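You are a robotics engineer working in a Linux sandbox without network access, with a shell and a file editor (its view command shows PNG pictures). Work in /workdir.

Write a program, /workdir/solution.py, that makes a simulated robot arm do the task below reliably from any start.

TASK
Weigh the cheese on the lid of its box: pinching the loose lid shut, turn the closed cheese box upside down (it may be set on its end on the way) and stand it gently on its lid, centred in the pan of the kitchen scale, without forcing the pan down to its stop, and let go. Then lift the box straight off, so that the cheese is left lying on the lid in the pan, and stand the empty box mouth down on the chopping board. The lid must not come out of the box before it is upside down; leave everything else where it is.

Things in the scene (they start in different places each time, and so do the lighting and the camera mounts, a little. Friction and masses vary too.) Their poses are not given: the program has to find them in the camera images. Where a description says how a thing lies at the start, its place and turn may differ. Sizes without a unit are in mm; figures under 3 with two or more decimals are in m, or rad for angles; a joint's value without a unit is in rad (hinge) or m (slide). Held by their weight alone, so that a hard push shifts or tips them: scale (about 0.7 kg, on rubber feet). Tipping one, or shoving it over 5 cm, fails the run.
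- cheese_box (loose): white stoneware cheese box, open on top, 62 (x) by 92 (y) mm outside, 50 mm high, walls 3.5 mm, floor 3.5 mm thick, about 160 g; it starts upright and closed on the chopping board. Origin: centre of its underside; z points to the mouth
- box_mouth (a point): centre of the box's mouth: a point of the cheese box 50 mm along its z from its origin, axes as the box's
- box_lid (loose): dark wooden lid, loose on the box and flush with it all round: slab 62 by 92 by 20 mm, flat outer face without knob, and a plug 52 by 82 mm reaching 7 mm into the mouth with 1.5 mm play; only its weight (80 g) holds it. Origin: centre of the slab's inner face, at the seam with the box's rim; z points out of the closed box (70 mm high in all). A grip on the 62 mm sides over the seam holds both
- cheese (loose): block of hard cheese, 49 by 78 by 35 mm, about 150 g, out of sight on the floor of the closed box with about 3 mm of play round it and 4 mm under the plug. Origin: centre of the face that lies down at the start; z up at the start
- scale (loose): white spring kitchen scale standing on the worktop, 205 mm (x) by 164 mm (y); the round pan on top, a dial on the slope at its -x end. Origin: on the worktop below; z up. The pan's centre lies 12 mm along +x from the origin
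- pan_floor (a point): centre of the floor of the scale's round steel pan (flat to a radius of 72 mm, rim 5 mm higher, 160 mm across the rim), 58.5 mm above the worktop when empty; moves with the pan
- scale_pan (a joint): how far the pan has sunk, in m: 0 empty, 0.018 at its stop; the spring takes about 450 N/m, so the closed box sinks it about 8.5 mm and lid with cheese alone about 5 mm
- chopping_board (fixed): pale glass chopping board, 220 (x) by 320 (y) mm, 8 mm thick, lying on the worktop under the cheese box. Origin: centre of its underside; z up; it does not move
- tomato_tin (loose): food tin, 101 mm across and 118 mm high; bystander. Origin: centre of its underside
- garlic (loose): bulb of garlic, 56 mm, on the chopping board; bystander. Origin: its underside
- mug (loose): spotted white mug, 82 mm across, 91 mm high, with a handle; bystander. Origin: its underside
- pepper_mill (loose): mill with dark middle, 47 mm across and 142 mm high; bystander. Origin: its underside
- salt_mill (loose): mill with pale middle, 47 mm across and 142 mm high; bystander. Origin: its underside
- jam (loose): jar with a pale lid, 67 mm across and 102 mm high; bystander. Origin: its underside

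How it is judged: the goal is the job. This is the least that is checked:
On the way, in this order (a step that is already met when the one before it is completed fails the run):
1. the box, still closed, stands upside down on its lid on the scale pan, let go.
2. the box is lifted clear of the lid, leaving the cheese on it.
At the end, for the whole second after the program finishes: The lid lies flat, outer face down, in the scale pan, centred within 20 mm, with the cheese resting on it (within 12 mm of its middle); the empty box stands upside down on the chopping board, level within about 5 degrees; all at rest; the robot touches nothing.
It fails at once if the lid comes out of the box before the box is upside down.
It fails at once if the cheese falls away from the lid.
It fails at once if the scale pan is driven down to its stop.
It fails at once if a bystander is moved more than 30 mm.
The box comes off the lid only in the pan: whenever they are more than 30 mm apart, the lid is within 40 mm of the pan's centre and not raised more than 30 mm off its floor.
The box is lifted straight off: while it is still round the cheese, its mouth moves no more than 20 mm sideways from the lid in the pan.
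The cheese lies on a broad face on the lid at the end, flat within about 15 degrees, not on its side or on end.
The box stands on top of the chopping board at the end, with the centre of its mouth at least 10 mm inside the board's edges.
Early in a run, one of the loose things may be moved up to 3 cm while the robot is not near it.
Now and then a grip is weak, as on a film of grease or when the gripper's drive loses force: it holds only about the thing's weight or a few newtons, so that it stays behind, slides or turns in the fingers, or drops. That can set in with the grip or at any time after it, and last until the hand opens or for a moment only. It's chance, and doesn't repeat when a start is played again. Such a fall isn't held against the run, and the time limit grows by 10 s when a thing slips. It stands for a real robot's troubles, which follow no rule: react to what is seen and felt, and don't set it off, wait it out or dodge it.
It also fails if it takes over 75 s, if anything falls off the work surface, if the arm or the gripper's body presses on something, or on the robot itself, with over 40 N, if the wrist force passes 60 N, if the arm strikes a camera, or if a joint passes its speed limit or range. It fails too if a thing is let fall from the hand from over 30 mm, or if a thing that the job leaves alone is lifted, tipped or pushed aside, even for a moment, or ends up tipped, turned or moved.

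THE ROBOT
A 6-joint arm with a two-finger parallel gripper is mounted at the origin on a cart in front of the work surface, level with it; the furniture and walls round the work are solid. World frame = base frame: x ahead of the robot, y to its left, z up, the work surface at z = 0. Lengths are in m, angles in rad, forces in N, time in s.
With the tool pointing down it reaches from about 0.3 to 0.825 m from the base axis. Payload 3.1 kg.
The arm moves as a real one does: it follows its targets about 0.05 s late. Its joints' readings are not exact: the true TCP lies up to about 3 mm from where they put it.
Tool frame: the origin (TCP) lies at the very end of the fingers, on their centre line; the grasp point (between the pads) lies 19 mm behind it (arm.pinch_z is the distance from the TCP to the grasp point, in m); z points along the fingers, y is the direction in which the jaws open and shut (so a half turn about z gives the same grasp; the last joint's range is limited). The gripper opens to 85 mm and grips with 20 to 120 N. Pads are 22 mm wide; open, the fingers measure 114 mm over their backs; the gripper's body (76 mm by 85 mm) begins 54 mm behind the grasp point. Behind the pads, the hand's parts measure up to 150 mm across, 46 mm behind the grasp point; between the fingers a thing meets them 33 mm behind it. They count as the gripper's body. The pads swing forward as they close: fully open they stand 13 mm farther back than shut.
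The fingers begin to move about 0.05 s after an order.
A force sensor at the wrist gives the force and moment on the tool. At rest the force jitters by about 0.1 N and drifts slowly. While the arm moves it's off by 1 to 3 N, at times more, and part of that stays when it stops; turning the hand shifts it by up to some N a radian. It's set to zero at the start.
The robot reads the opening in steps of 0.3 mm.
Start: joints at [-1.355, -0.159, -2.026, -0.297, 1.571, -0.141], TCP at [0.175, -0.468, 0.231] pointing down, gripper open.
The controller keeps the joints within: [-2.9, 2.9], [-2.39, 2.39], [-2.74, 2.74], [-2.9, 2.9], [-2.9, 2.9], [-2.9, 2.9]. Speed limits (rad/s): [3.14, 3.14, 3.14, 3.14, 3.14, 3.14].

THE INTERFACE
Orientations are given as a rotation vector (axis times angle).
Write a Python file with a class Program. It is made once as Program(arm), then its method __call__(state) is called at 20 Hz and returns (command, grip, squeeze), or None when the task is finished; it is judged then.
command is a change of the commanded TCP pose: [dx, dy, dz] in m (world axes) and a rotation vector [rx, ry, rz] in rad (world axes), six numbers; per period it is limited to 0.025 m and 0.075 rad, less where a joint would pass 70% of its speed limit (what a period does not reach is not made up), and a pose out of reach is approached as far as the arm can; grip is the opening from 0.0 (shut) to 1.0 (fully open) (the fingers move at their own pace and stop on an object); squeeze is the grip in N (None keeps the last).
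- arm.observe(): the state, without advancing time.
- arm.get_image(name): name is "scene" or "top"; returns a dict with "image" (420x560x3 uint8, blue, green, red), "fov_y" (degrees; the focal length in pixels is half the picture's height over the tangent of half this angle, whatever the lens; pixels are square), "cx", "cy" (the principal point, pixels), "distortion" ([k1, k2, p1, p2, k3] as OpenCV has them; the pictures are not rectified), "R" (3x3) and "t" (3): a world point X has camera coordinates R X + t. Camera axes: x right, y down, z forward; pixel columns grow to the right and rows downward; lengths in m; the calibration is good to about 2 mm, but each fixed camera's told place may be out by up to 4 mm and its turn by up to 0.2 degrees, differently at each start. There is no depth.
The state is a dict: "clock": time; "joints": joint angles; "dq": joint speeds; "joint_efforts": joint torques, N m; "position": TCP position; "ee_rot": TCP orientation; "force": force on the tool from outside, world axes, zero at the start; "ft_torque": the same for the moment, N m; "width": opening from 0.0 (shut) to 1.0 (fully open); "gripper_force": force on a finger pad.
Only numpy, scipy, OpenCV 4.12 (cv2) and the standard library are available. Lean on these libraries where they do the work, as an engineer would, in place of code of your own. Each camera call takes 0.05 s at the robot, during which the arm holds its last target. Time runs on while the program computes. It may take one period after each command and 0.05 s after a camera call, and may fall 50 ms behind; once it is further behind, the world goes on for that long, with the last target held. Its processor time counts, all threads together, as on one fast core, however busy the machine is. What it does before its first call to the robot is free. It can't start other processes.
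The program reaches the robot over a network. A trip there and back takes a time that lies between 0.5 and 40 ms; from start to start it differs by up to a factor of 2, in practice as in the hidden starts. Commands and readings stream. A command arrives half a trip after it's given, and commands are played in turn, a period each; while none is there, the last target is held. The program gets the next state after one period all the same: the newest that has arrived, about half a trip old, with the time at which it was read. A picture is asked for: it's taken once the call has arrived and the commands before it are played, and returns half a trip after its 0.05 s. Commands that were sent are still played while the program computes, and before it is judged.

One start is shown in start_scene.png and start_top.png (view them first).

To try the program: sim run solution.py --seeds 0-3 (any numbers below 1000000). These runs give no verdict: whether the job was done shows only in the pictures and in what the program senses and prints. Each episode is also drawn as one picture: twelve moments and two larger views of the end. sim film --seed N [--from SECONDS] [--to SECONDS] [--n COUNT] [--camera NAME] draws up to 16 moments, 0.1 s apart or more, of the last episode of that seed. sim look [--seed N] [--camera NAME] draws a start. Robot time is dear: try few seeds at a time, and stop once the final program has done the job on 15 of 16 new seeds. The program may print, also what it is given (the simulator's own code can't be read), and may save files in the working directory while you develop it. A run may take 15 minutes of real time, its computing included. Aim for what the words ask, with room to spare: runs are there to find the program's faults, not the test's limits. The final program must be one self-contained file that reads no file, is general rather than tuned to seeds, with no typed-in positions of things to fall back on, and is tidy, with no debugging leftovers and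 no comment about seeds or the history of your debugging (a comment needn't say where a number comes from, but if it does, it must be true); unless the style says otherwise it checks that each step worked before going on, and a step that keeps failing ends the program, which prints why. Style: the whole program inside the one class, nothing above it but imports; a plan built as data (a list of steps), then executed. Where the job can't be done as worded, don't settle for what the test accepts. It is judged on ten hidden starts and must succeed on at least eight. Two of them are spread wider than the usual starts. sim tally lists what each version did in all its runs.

```bash
cd /workdir; ls -la; sim --help; nproc; python3 -c "import cv2,scipy,numpy;print(cv2.__version__,scipy.__version__,numpy.__version__)"
```

View /workdir/start_scene.png

View /workdir/start_top.png

```text
total 564
drwxr-xr-x  3 agent agent   4096 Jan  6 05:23 .
drwxr-xr-x 23 root  root    4096 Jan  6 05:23 ..
drwxr-xr-x  2 agent agent   4096 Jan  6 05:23 pics
-rw-r--r--  1 agent agent 277764 Jan  1  1970 start_scene.png
-rw-r--r--  1 agent agent 283880 Jan  1  1970 start_top.png
usage: sim [-h] {run,look,film,tally} ...

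positional arguments:
  {run,look,film,tally}

options:
  -h, --help            show this help message and exit
4
4.12.0 1.16.1 2.3.5
```

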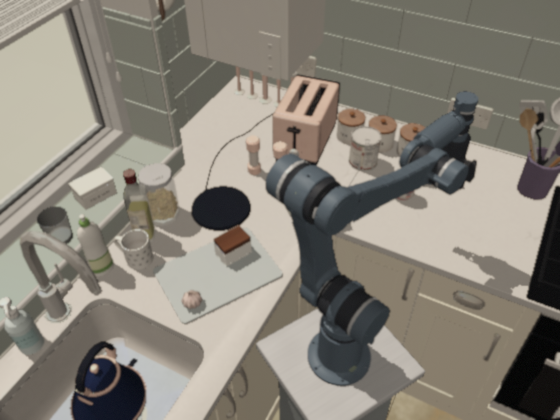

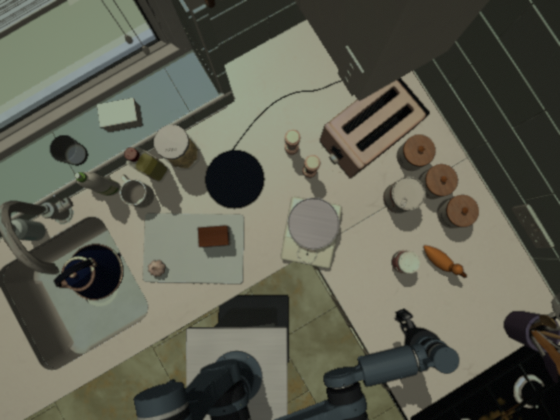

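```bash
cd /workdir; sim run --help; sim look --help; sim film --help; sim tally; ls pics; for s in 1 2 3 4 5 6; do sim look --seed $s; done; ls pics
```

```text
usage: sim run [-h] [--seeds SEEDS] [--film] program

positional arguments:
  program

options:
  -h, --help     show this help message and exit
  --seeds SEEDS
  --film
usage: sim look [-h] [--seed SEED] [--camera CAMERA]

options:
  -h, --help       show this help message and exit
  --seed SEED
  --camera CAMERA
usage: sim film [-h] [--seed SEED] [--from START] [--to STOP] [--n N]
                [--camera CAMERA]

options:
  -h, --help       show this help message and exit
  --seed SEED
  --from START
  --to STOP
  --n N
  --camera CAMERA
no runs yet
picture: /workdir/pics/look_1.png
picture: /workdir/pics/look_2.png
picture: /workdir/pics/look_3.png
picture: /workdir/pics/look_4.png
picture: /workdir/pics/look_5.png
picture: /workdir/pics/look_6.png
look_1.png
look_2.png
look_3.png
look_4.png
look_5.png
look_6.png
```

```bash
cd /workdir; python3 -c "
import cv2
print(cv2.imread('pics/look_1.png').shape)"
```

View /workdir/pics/look_1.png

```text
(420, 560, 3)
```

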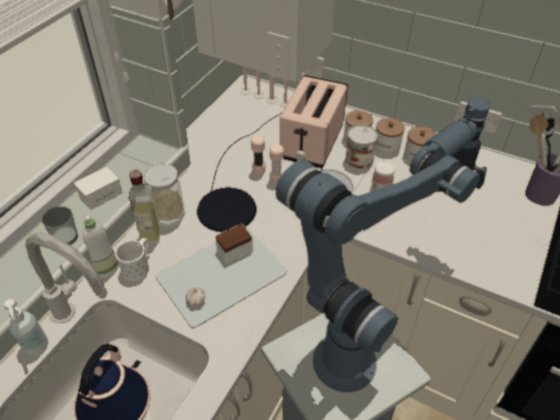

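```bash
cd /workdir; for s in $(seq 1 12); do sim look --seed $s --camera top; done; ls pics; python3 -c "
import cv2,glob,numpy as np
fs=sorted(glob.glob('pics/look_*top*.png')) or ['pics/look_%d.png'%i for i in range(1,13)]
ims=[cv2.resize(cv2.imread(f)[110:330,110:450],None,fx=1.5,fy=1.5,interpolation=cv2.INTER_CUBIC) for f in fs]
cv2.imwrite('m.png',np.vstack([np.hstack(ims[i:i+3]) for i in range(0,12,3)]))"
```

View /workdir/m.png

```text
picture: /workdir/pics/look_7.png
picture: /workdir/pics/look_8.png
picture: /workdir/pics/look_9.png
picture: /workdir/pics/look_10.png
picture: /workdir/pics/look_11.png
picture: /workdir/pics/look_12.png
picture: /workdir/pics/look_13.png
picture: /workdir/pics/look_14.png
picture: /workdir/pics/look_15.png
picture: /workdir/pics/look_16.png
picture: /workdir/pics/look_17.png
picture: /workdir/pics/look_18.png
look_1.png
look_10.png
look_11.png
look_12.png
look_13.png
look_14.png
look_15.png
look_16.png
look_17.png
look_18.png
look_2.png
look_3.png
look_4.png
look_5.png
look_6.png
look_7.png
look_8.png
look_9.png
```

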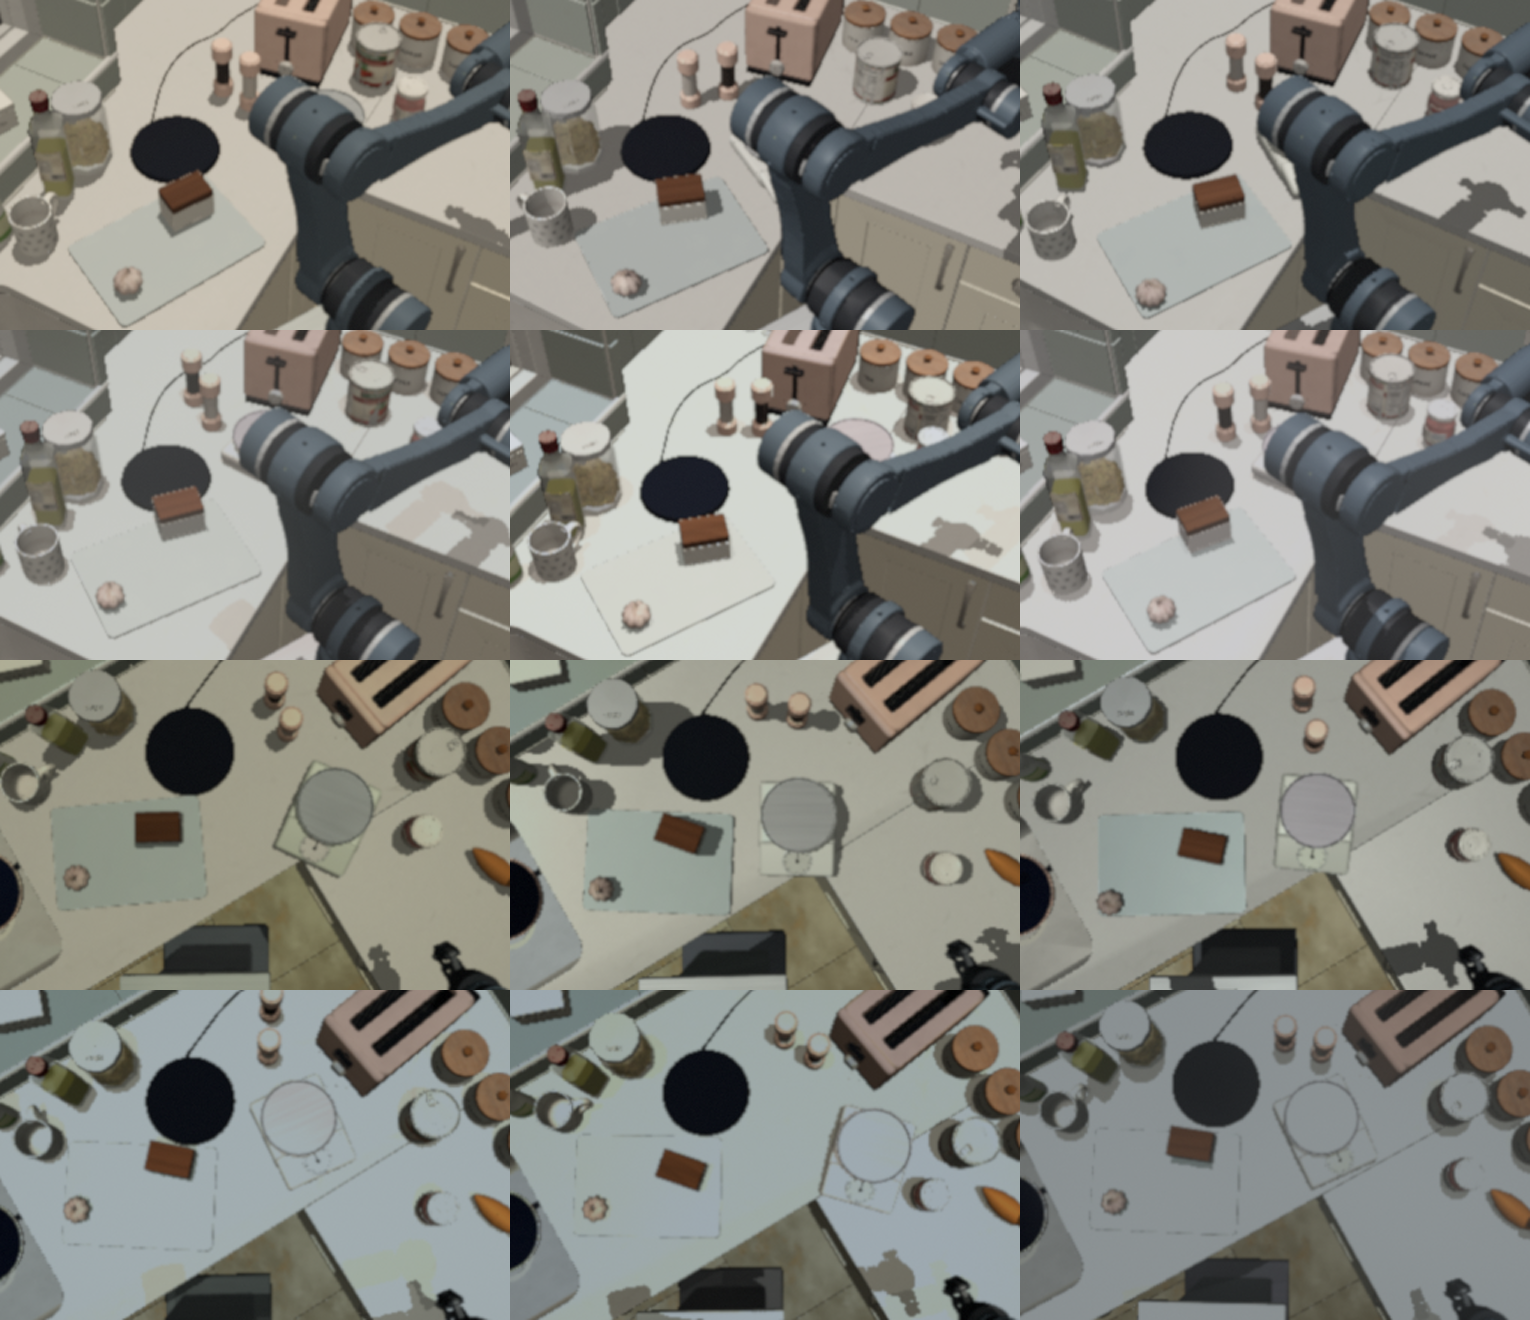

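```bash
cd /workdir; mkdir -p data; cat > grab.py <<'E'
import numpy as np, pickle, glob
class Program:
    def __init__(s, arm):
        s.arm=arm
    def __call__(s, st):
        d={n:s.arm.get_image(n) for n in("top","scene")}
        d['st']=st
        k=len(glob.glob('/workdir/data/start_*'))
        import time,os
        pickle.dump(d,open('/workdir/data/start_%d.pkl'%int(abs(d['top']['t'][0])*1e7),'wb'))
        print(int(abs(d['top']['t'][0])*1e7), s.arm.pinch_z, [a for a in dir(s.arm) if a[0]!='_'])
        return None
E
cat > kin.py <<'E'
import numpy as np, pickle
from scipy.spatial.transform import Rotation as Ro
class Program:
    def __init__(s, arm):
        s.arm=arm; s.log=[]; s.ims=[]; s.g=s.run()
    def go(s,p,R,T,grip=1):
        p0,R0=s.p.copy(),s.R; n=int(T*20); rv=(R*R0.inv()).as_rotvec(); p=np.array(p)
        for i in range(1,n+1):
            u=i/n; u=u*u*(3-2*u); pn=p0+u*(p-p0); Rn=Ro.from_rotvec(u*rv)*R0
            c=np.r_[pn-s.p,(Rn*s.R.inv()).as_rotvec()]; s.p,s.R=pn,Rn
            yield c,grip,40
        for i in range(6): yield np.zeros(6),grip,40
        s.ims.append((s.st,{n:s.arm.get_image(n) for n in("top","scene")}))
        print(s.st['clock'],s.st['position']-s.p,s.st['joints'],s.st['force'])
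    def run(s):
        s.p=np.array(s.st['position']); s.R=Ro.from_rotvec(s.st['ee_rot']); print(s.st, s.R.as_matrix())
        R0=s.R
        D=Ro.from_matrix(np.array([[0,1,0],[1,0,0],[0,0,-1.]]))
        if (D*R0.inv()).magnitude()>1.6: D=Ro.from_rotvec([0,0,np.pi])*D
        yield from s.go([.3,-.3,.3],R0,1.2)
        yield from s.go([.42,0,.28],D,2)
        yield from s.go([.42,0.05,.22],Ro.from_rotvec([.8,0,0])*D,1.5)
        yield from s.go([.42,0.05,.22],Ro.from_rotvec([-.8,0,0])*D,2,0.5)
        yield from s.go([.48,0,.22],Ro.from_rotvec([0,-.9,0])*Ro.from_rotvec([0,0,.8])*D,2,0)
        pickle.dump((s.log,s.ims),open('/workdir/data/kin.pkl','wb'))
    def __call__(s, st):
        s.st=st; 
        r=next(s.g,None); s.log.append((st,s.p.copy(),s.R.as_rotvec())); return r
E
time sim run grab.py --seeds 0-23; time sim run kin.py --seeds 0
```

```text
seed 0: ran (1.46 s)
  peaks (forces smoothed over 0.04 s; joint_speed as a share of its limit): {'wrist_N': 0.07, 'joint_speed': 0.0}
  printed:
    1158834 0.0187 ['PlanningError', 'get_image', 'observe', 'pinch_z']
seed 1: ran (1.48 s)
  peaks (forces smoothed over 0.04 s; joint_speed as a share of its limit): {'wrist_N': 0.07, 'joint_speed': 0.0}
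  printed:
    1245885 0.0187 ['PlanningError', 'get_image', 'observe', 'pinch_z']
seed 2: ran (1.48 s)
  peaks (forces smoothed over 0.04 s; joint_speed as a share of its limit): {'wrist_N': 0.07, 'joint_speed': 0.0}
  printed:
    1118542 0.0187 ['PlanningError', 'get_image', 'observe', 'pinch_z']
seed 3: ran (1.47 s)
  peaks (forces smoothed over 0.04 s; joint_speed as a share of its limit): {'wrist_N': 0.07, 'joint_speed': 0.0}
  printed:
    1188899 0.0187 ['PlanningError', 'get_image', 'observe', 'pinch_z']
seed 4: ran (1.48 s)
  peaks (forces smoothed over 0.04 s; joint_speed as a share of its limit): {'wrist_N': 0.07, 'joint_speed': 0.0}
  printed:
    1202941 0.0187 ['PlanningError', 'get_image', 'observe', 'pinch_z']
seed 5: ran (1.47 s)
  peaks (forces smoothed over 0.04 s; joint_speed as a share of its limit): {'wrist_N': 0.07, 'joint_speed': 0.0}
  printed:
    1201023 0.0187 ['PlanningError', 'get_image', 'observe', 'pinch_z']
seed 6: ran (1.48 s)
  peaks (forces smoothed over 0.04 s; joint_speed as a share of its limit): {'wrist_N': 0.07, 'joint_speed': 0.0}
  printed:
    1468307 0.0187 ['PlanningError', 'get_image', 'observe', 'pinch_z']
seed 7: ran (1.48 s)
  peaks (forces smoothed over 0.04 s; joint_speed as a share of its limit): {'wrist_N': 0.07, 'joint_speed': 0.0}
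  printed:
    1423786 0.0187 ['PlanningError', 'get_image', 'observe', 'pinch_z']
seed 8: ran (1.47 s)
  peaks (forces smoothed over 0.04 s; joint_speed as a share of its limit): {'wrist_N': 0.07, 'joint_speed': 0.0}
  printed:
    1220729 0.0187 ['PlanningError', 'get_image', 'observe', 'pinch_z']
seed 9: ran (1.45 s)
  peaks (forces smoothed over 0.04 s; joint_speed as a share of its limit): {'wrist_N': 0.07, 'joint_speed': 0.0}
  printed:
    1161951 0.0187 ['PlanningError', 'get_image', 'observe', 'pinch_z']
seed 10: ran (1.47 s)
  peaks (forces smoothed over 0.04 s; joint_speed as a share of its limit): {'wrist_N': 0.07, 'joint_speed': 0.0}
  printed:
    1337700 0.0187 ['PlanningError', 'get_image', 'observe', 'pinch_z']
seed 11: ran (1.47 s)
  peaks (forces smoothed over 0.04 s; joint_speed as a share of its limit): {'wrist_N': 0.07, 'joint_speed': 0.0}
  printed:
    1291972 0.0187 ['PlanningError', 'get_image', 'observe', 'pinch_z']
seed 12: ran (1.48 s)
  peaks (forces smoothed over 0.04 s; joint_speed as a share of its limit): {'wrist_N': 0.07, 'joint_speed': 0.0}
  printed:
    1462993 0.0187 ['PlanningError', 'get_image', 'observe', 'pinch_z']
seed 13: ran (1.48 s)
  peaks (forces smoothed over 0.04 s; joint_speed as a share of its limit): {'wrist_N': 0.07, 'joint_speed': 0.0}
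  printed:
    1106609 0.0187 ['PlanningError', 'get_image', 'observe', 'pinch_z']
seed 14: ran (1.45 s)
  peaks (forces smoothed over 0.04 s; joint_speed as a share of its limit): {'wrist_N': 0.07, 'joint_speed': 0.0}
  printed:
    1108702 0.0187 ['PlanningError', 'get_image', 'observe', 'pinch_z']
seed 15: ran (1.48 s)
  peaks (forces smoothed over 0.04 s; joint_speed as a share of its limit): {'wrist_N': 0.07, 'joint_speed': 0.0}
  printed:
    1160515 0.0187 ['PlanningError', 'get_image', 'observe', 'pinch_z']
seed 16: ran (1.45 s)
  peaks (forces smoothed over 0.04 s; joint_speed as a share of its limit): {'wrist_N': 0.07, 'joint_speed': 0.0}
  printed:
    1229786 0.0187 ['PlanningError', 'get_image', 'observe', 'pinch_z']
seed 17: ran (1.47 s)
  peaks (forces smoothed over 0.04 s; joint_speed as a share of its limit): {'wrist_N': 0.07, 'joint_speed': 0.0}
  printed:
    1139975 0.0187 ['PlanningError', 'get_image', 'observe', 'pinch_z']
seed 18: ran (1.47 s)
  peaks (forces smoothed over 0.04 s; joint_speed as a share of its limit): {'wrist_N': 0.07, 'joint_speed': 0.0}
  printed:
    1092273 0.0187 ['PlanningError', 'get_image', 'observe', 'pinch_z']
seed 19: ran (1.48 s)
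  peaks (forces smoothed over 0.04 s; joint_speed as a share of its limit): {'wrist_N': 0.07, 'joint_speed': 0.0}
  printed:
    1185775 0.0187 ['PlanningError', 'get_image', 'observe', 'pinch_z']
seed 20: ran (1.45 s)
  peaks (forces smoothed over 0.04 s; joint_speed as a share of its limit): {'wrist_N': 0.07, 'joint_speed': 0.0}
  printed:
    1373618 0.0187 ['PlanningError', 'get_image', 'observe', 'pinch_z']
seed 21: ran (1.48 s)
  peaks (forces smoothed over 0.04 s; joint_speed as a share of its limit): {'wrist_N': 0.07, 'joint_speed': 0.0}
  printed:
    1487372 0.0187 ['PlanningError', 'get_image', 'observe', 'pinch_z']
seed 22: ran (1.47 s)
  peaks (forces smoothed over 0.04 s; joint_speed as a share of its limit): {'wrist_N': 0.07, 'joint_speed': 0.0}
  printed:
    1311246 0.0187 ['PlanningError', 'get_image', 'observe', 'pinch_z']
seed 23: ran (1.46 s)
  peaks (forces smoothed over 0.04 s; joint_speed as a share of its limit): {'wrist_N': 0.07, 'joint_speed': 0.0}
  printed:
    1609950 0.0187 ['PlanningError', 'get_image', 'observe', 'pinch_z']
24 run
seed 0: ran (12.29 s)
  peaks (forces smoothed over 0.04 s; joint_speed as a share of its limit): {'wrist_N': 2.81, 'joint_speed': 0.68}
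  printed:
    {'clock': 0.0, 'joints': array([-1.35490501, -0.15849874, -2.03289426, -0.28926248,  1.5726401 ,
           -0.14102867]), 'dq': array([ 0.00059022, -0.00133258, -0.00137889, -0.00056372, -0.00090171,
           -0.00011624]), 'joint_efforts': array([ 1.96777956e-02, -2.37057588e+01,  1.82284034e+01, -4.44729482e+00,
           -6.73984537e-04,  8.77402432e-03]), 'position': array([ 0.17425638, -0.46444465,  0.22604681]), 'ee_rot': array([-2.57133949,  1.78548898,  0.01448775]), 'force': array([0., 0., 0.]), 'ft_torque': array([-8.17357953e-05, -1.15004875e-03,  6.95676450e-04]), 'gripper_force': 0.0, 'width': 0.9983606557377049} [[ 0.34936876 -0.93698445 -0.0012701 ]
     [-0.93688169 -0.34934996  0.01439837]
     [-0.01393476 -0.0038404  -0.99989553]]
    1.4917 [ 0.00149244 -0.0021953   0.00500115] [-0.95289628 -0.43656299 -2.01578077 -0.00811991  1.57245779  0.25724694] [-0.10278556  0.0847065  -0.15226282]
    3.95 [ 1.59482127e-06 -3.83167000e-03  5.06525405e-03] [-0.16930295 -0.45403143 -2.0810017  -0.0538981   1.55660898  1.40151342] [ 0.02667054 -0.02086519 -0.26333297]
    5.9083 [ 0.00092224 -0.00442219  0.00590977] [-0.43521516 -0.3162366  -2.12437997  0.16407538  2.26359285  0.98612235] [ 0.27791693 -0.17397028  0.38019019]
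    8.3667 [-0.00015672 -0.00417762  0.0045215 ] [ 0.32195628 -0.19868613 -2.09528916  0.0032496   0.81382421  2.02689467] [-0.14234099 -0.70553185 -0.41775623]
    10.825 [ 0.0009181  -0.00624256  0.00575523] [-0.24551382  0.29484593 -2.67391694 -2.29395508  1.74606797  0.62072774] [-0.32410627 -0.39590594 -0.04193303]
seed 0 drawn, picture: /workdir/pics/film_25_0.png
1 run

real	0m38.528s
user	0m0.030s
sys	0m0.004s

real	0m24.044s
user	0m0.024s
sys	0m0.007s
```

```bash
cd /workdir; cat > fit.py <<'E'
import pickle,numpy as np,cv2
from scipy.spatial.transform import Rotation as Ro
from scipy.optimize import least_squares
np.set_printoptions(precision=4,suppress=True,linewidth=170)
log,ims=pickle.load(open('data/kin.pkl','rb'))
for st,p,r in log[:8]+log[20:36]+log[66:78]: print(round(st['clock'],3),st['position'],st['position']-p,(Ro.from_rotvec(st['ee_rot'])*Ro.from_rotvec(r).inv()).as_rotvec(),st['force'],st['width'])
Q=np.array([l[0]['joints'] for l in log]);P=np.array([l[0]['position'] for l in log]);Rr=Ro.from_rotvec([l[0]['ee_rot'] for l in log])
import itertools
best=[]
for sg in itertools.product([1,-1],repeat=5):
  for ax5,ax6 in itertools.permutations(range(3),2):
    E=np.eye(3); ax=[E[2],E[1]*sg[0],E[1]*sg[1],E[1]*sg[2],E[ax5]*sg[3],E[ax6]*sg[4]]
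    R=Ro.identity(len(Q)); Ms=[]
    for i in range(6): R=R*Ro.from_rotvec(Q[:,i:i+1]*ax[i]); Ms.append(R.as_matrix())
    T=R.inv()*Rr; e=(T*T.mean().inv()).magnitude().max()
    best.append((e,ax,T.mean().as_matrix(),Ms))
best.sort(key=lambda b:b[0])
for e,ax,T,Ms in best[:2]:
    print(e,np.array(ax),T)
    # p = z0 + M1*x + M2*(x,z) + M3*(x,y,z)+ M4*(x,z)+M5.. 
    cols=[np.tile([0,0,1.],(len(Q),1)),Ms[0][:,:,0],Ms[1][:,:,0],Ms[1][:,:,2],Ms[2][:,:,0],Ms[2][:,:,1],Ms[2][:,:,2],Ms[3][:,:,0],Ms[3][:,:,2],Ms[5][:,:,0],Ms[5][:,:,1],Ms[5][:,:,2]]
    A=np.stack(cols,-1).reshape(-1,len(cols)); x=np.linalg.lstsq(A,P.ravel(),rcond=None)[0]; print(x,abs(A@x-P.ravel()).max())
for n in('top','scene'):
    c=ims[0][1][n]; print({k:v for k,v in c.items() if k!='image'}, -np.array(c['R']).T@c['t'])
cv2.imwrite('m.png',np.vstack([np.hstack([ims[i][1][n]['image'] for i in(1,2,3)]) for n in('top','scene')]))
E
python3 fit.py
```

View /workdir/m.png

View /workdir/pics/film_25_0.png

```text
0.0 [ 0.1743 -0.4644  0.226 ] [-0.0006 -0.0008 -0.0004] [0. 0. 0.] [0. 0. 0.] 0.9983606557377049
0.042 [ 0.1742 -0.4644  0.2261] [-0.0025 -0.0032 -0.0014] [-0.  0. -0.] [ 0.2672 -0.2928  0.0817] 0.9983606557377049
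0.092 [ 0.1742 -0.4644  0.2265] [-0.0054 -0.007  -0.0028] [-0.0008 -0.0001 -0.    ] [-0.2844 -0.3461 -0.2353] 0.9983606557377049
0.142 [ 0.1743 -0.4643  0.2285] [-0.0092 -0.0121 -0.003 ] [-0.0048 -0.001  -0.003 ] [ 0.2477 -0.0267 -0.1068] 0.9983606557377049
0.192 [ 0.1739 -0.4634  0.2319] [-0.0145 -0.0174 -0.0024] [-0.011   0.0052 -0.0068] [-10.3234  -1.6933   0.1464] 0.9983606557377049
0.242 [ 0.1788 -0.4591  0.2354] [-0.0151 -0.0204 -0.0022] [-0.0134  0.0027 -0.0053] [ 0.0824  0.2883 -0.3429] 0.9983606557377049
0.292 [ 0.1835 -0.4535  0.2385] [-0.0166 -0.0228 -0.0027] [-0.0147  0.003  -0.0049] [-0.3037 -1.1809 -0.2677] 0.9983606557377049
0.342 [ 0.1893 -0.4464  0.2417] [-0.0175 -0.0246 -0.0035] [-0.0148  0.0028 -0.0038] [-1.0414  1.2309  0.6324] 0.9983606557377049
0.992 [ 0.2832 -0.3226  0.2917] [-0.0114 -0.0155 -0.0052] [-0.0106  0.0058  0.0048] [-0.268   0.687  -0.5325] 0.9983606557377049
1.042 [ 0.29   -0.3144  0.2947] [-0.0076 -0.0112 -0.0039] [-0.0095  0.0036  0.0089] [0.8253 1.7749 0.7667] 0.9983606557377049
1.092 [ 0.2942 -0.309   0.2973] [-0.0051 -0.0081 -0.0024] [-0.0087  0.0021  0.008 ] [-0.839  -0.039   0.1365] 0.9983606557377049
1.142 [ 0.2978 -0.3046  0.2995] [-0.0022 -0.0046 -0.0005] [-0.0083  0.0008  0.0077] [ 0.3772  1.3134 -0.0458] 0.9983606557377049
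1.192 [ 0.3004 -0.302   0.3016] [ 0.0004 -0.002   0.0016] [-0.0083 -0.0017  0.0067] [0.8587 0.8312 0.0803] 0.9983606557377049
1.242 [ 0.3015 -0.3013  0.303 ] [ 0.0015 -0.0013  0.003 ] [-0.0095 -0.0024  0.0056] [0.0447 0.8457 0.1268] 0.9983606557377049
1.292 [ 0.3015 -0.3014  0.3036] [ 0.0015 -0.0014  0.0036] [-0.0101 -0.0026  0.0043] [-0.6481 -0.5336  0.0125] 0.9983606557377049
1.342 [ 0.3016 -0.3016  0.304 ] [ 0.0016 -0.0016  0.004 ] [-0.0105 -0.003   0.0039] [-0.2263  0.1006 -0.5599] 0.9983606557377049
1.392 [ 0.3015 -0.3018  0.3044] [ 0.0015 -0.0018  0.0044] [-0.0117 -0.0026  0.0038] [-0.4318  0.2046 -0.2077] 0.9983606557377049
1.442 [ 0.3015 -0.302   0.3047] [ 0.0015 -0.002   0.0047] [-0.0125 -0.0025  0.0038] [-0.1175 -0.0644 -0.3461] 0.9983606557377049
1.492 [ 0.3015 -0.3022  0.305 ] [ 0.0013 -0.0027  0.005 ] [-0.0132 -0.0025  0.0044] [-0.1028  0.0847 -0.1523] 0.9983606557377049
1.7 [ 0.3009 -0.3031  0.3056] [ 0.     -0.0053  0.0057] [-0.0145 -0.0022  0.0043] [-0.0533  0.0427 -0.2484] 0.9983606557377049
1.75 [ 0.3009 -0.3031  0.3056] [-0.001  -0.0079  0.0059] [-0.0144 -0.0021  0.0061] [ 0.2797  0.4781 -0.4789] 0.9983606557377049
1.8 [ 0.3009 -0.3031  0.3056] [-0.0025 -0.0115  0.0062] [-0.0143 -0.0021  0.006 ] [-0.2211  0.1349 -0.3366] 0.9983606557377049
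1.85 [ 0.3008 -0.3028  0.306 ] [-0.0044 -0.0156  0.0069] [-0.0147 -0.0024  0.0041] [ 0.4564  0.0384 -1.2145] 0.9983606557377049
1.9 [ 0.3007 -0.3021  0.3076] [-0.0066 -0.0203  0.0088] [-0.0172 -0.0042  0.0004] [ 0.6657 -0.5403  0.368 ] 0.9983606557377049
3.45 [ 0.4118 -0.0186  0.285 ] [-0.0063 -0.0138  0.0046] [-0.0138  0.0091  0.0131] [-0.3053 -0.6392  0.8931] 0.9983606557377049
3.5 [ 0.4137 -0.0137  0.2846] [-0.0054 -0.0115  0.0045] [-0.0136  0.0092  0.0104] [ 0.846   0.7465 -0.9524] 0.9983606557377049
3.55 [ 0.4154 -0.0093  0.2843] [-0.0044 -0.0087  0.0043] [-0.0114  0.0088  0.0076] [ 0.6018 -0.5673 -1.1155] 0.9983606557377049
3.6 [ 0.4169 -0.0064  0.2843] [-0.0031 -0.0064  0.0043] [-0.0121  0.008   0.0046] [-0.4463  0.3721 -1.1414] 0.9983606557377049
3.65 [ 0.4182 -0.0046  0.2846] [-0.0018 -0.0046  0.0046] [-0.0127  0.0069  0.0022] [-0.1971  0.132  -0.573 ] 0.9983606557377049
3.7 [ 0.4189 -0.0038  0.2847] [-0.0011 -0.0038  0.0047] [-0.013   0.0062  0.0008] [ 0.0601 -0.0291 -0.036 ] 0.9983606557377049
3.75 [ 0.4193 -0.0036  0.2848] [-0.0007 -0.0036  0.0048] [-0.0132  0.0058  0.0003] [ 0.1139  0.0853 -0.4822] 0.9983606557377049
3.8 [ 0.4196 -0.0038  0.2849] [-0.0004 -0.0038  0.0049] [-0.0135  0.0053  0.    ] [ 0.1732 -0.2435 -0.1254] 0.9983606557377049
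3.85 [ 0.4197 -0.0038  0.285 ] [-0.0003 -0.0038  0.005 ] [-0.0135  0.005   0.    ] [ 0.1389 -0.1349 -0.1169] 0.9983606557377049
3.9 [ 0.4199 -0.0038  0.285 ] [-0.0001 -0.0038  0.005 ] [-0.0136  0.0048  0.    ] [ 0.1105 -0.3114 -0.4281] 0.9983606557377049
3.95 [ 0.42   -0.0038  0.2851] [ 0.     -0.004   0.0053] [-0.0162  0.0046  0.    ] [ 0.0267 -0.0209 -0.2633] 0.9983606557377049
4.158 [ 0.4203 -0.0039  0.2851] [ 0.0003 -0.0045  0.0059] [-0.0239  0.0042  0.    ] [-0.0054 -0.3777 -0.1151] 0.9983606557377049
4.6682204860878675e-15 [[ 0.  0.  1.]
 [ 0.  1.  0.]
 [-0. -1. -0.]
 [ 0.  1.  0.]
 [ 0.  0.  1.]
 [-0. -1. -0.]] [[ 0. -1. -0.]
 [-0.  0. -1.]
 [ 1.  0. -0.]]
[ 0.2342 -0.     -0.      0.338  -0.      0.0703  0.3564  0.      0.2077 -0.     -0.2325  0.    ] 7.216449660063518e-16
0.8835304984528368 [[ 0.  0.  1.]
 [ 0.  1.  0.]
 [ 0.  1.  0.]
 [ 0.  1.  0.]
 [-1. -0. -0.]
 [-0. -1. -0.]] [[-0.9891 -0.0313 -0.1437]
 [ 0.1471 -0.1955 -0.9696]
 [ 0.0023 -0.9802  0.198 ]]
[ 0.2141  0.0839  0.6078 -0.4264  0.5718  0.0809 -0.1276 -0.1159 -0.0051 -0.0123 -0.2273 -0.0069] 0.05272714622717323
{'fov_y': 52.4738905867741, 'cx': 280.955692431032, 'cy': 213.15454352300463, 'distortion': array([-0.052,  0.   ,  0.   ,  0.   ,  0.   ]), 'R': array([[ 0.0041, -1.    ,  0.0019],
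       [-0.9956, -0.0043, -0.0938],
       [ 0.0938, -0.0015, -0.9956]]), 't': array([-0.1159,  0.513 ,  1.3319])} [ 0.3863 -0.1117  1.3743]
{'fov_y': 41.008850810878805, 'cx': 275.7834985460643, 'cy': 203.92491074643638, 'distortion': array([0.0333, 0.    , 0.    , 0.    , 0.    ]), 'R': array([[-0.5573, -0.8301, -0.0198],
       [-0.5928,  0.4144, -0.6906],
       [ 0.5814, -0.3731, -0.723 ]]), 't': array([0.1476, 0.3843, 1.4396])} [-0.527   0.5004  1.3091]
```

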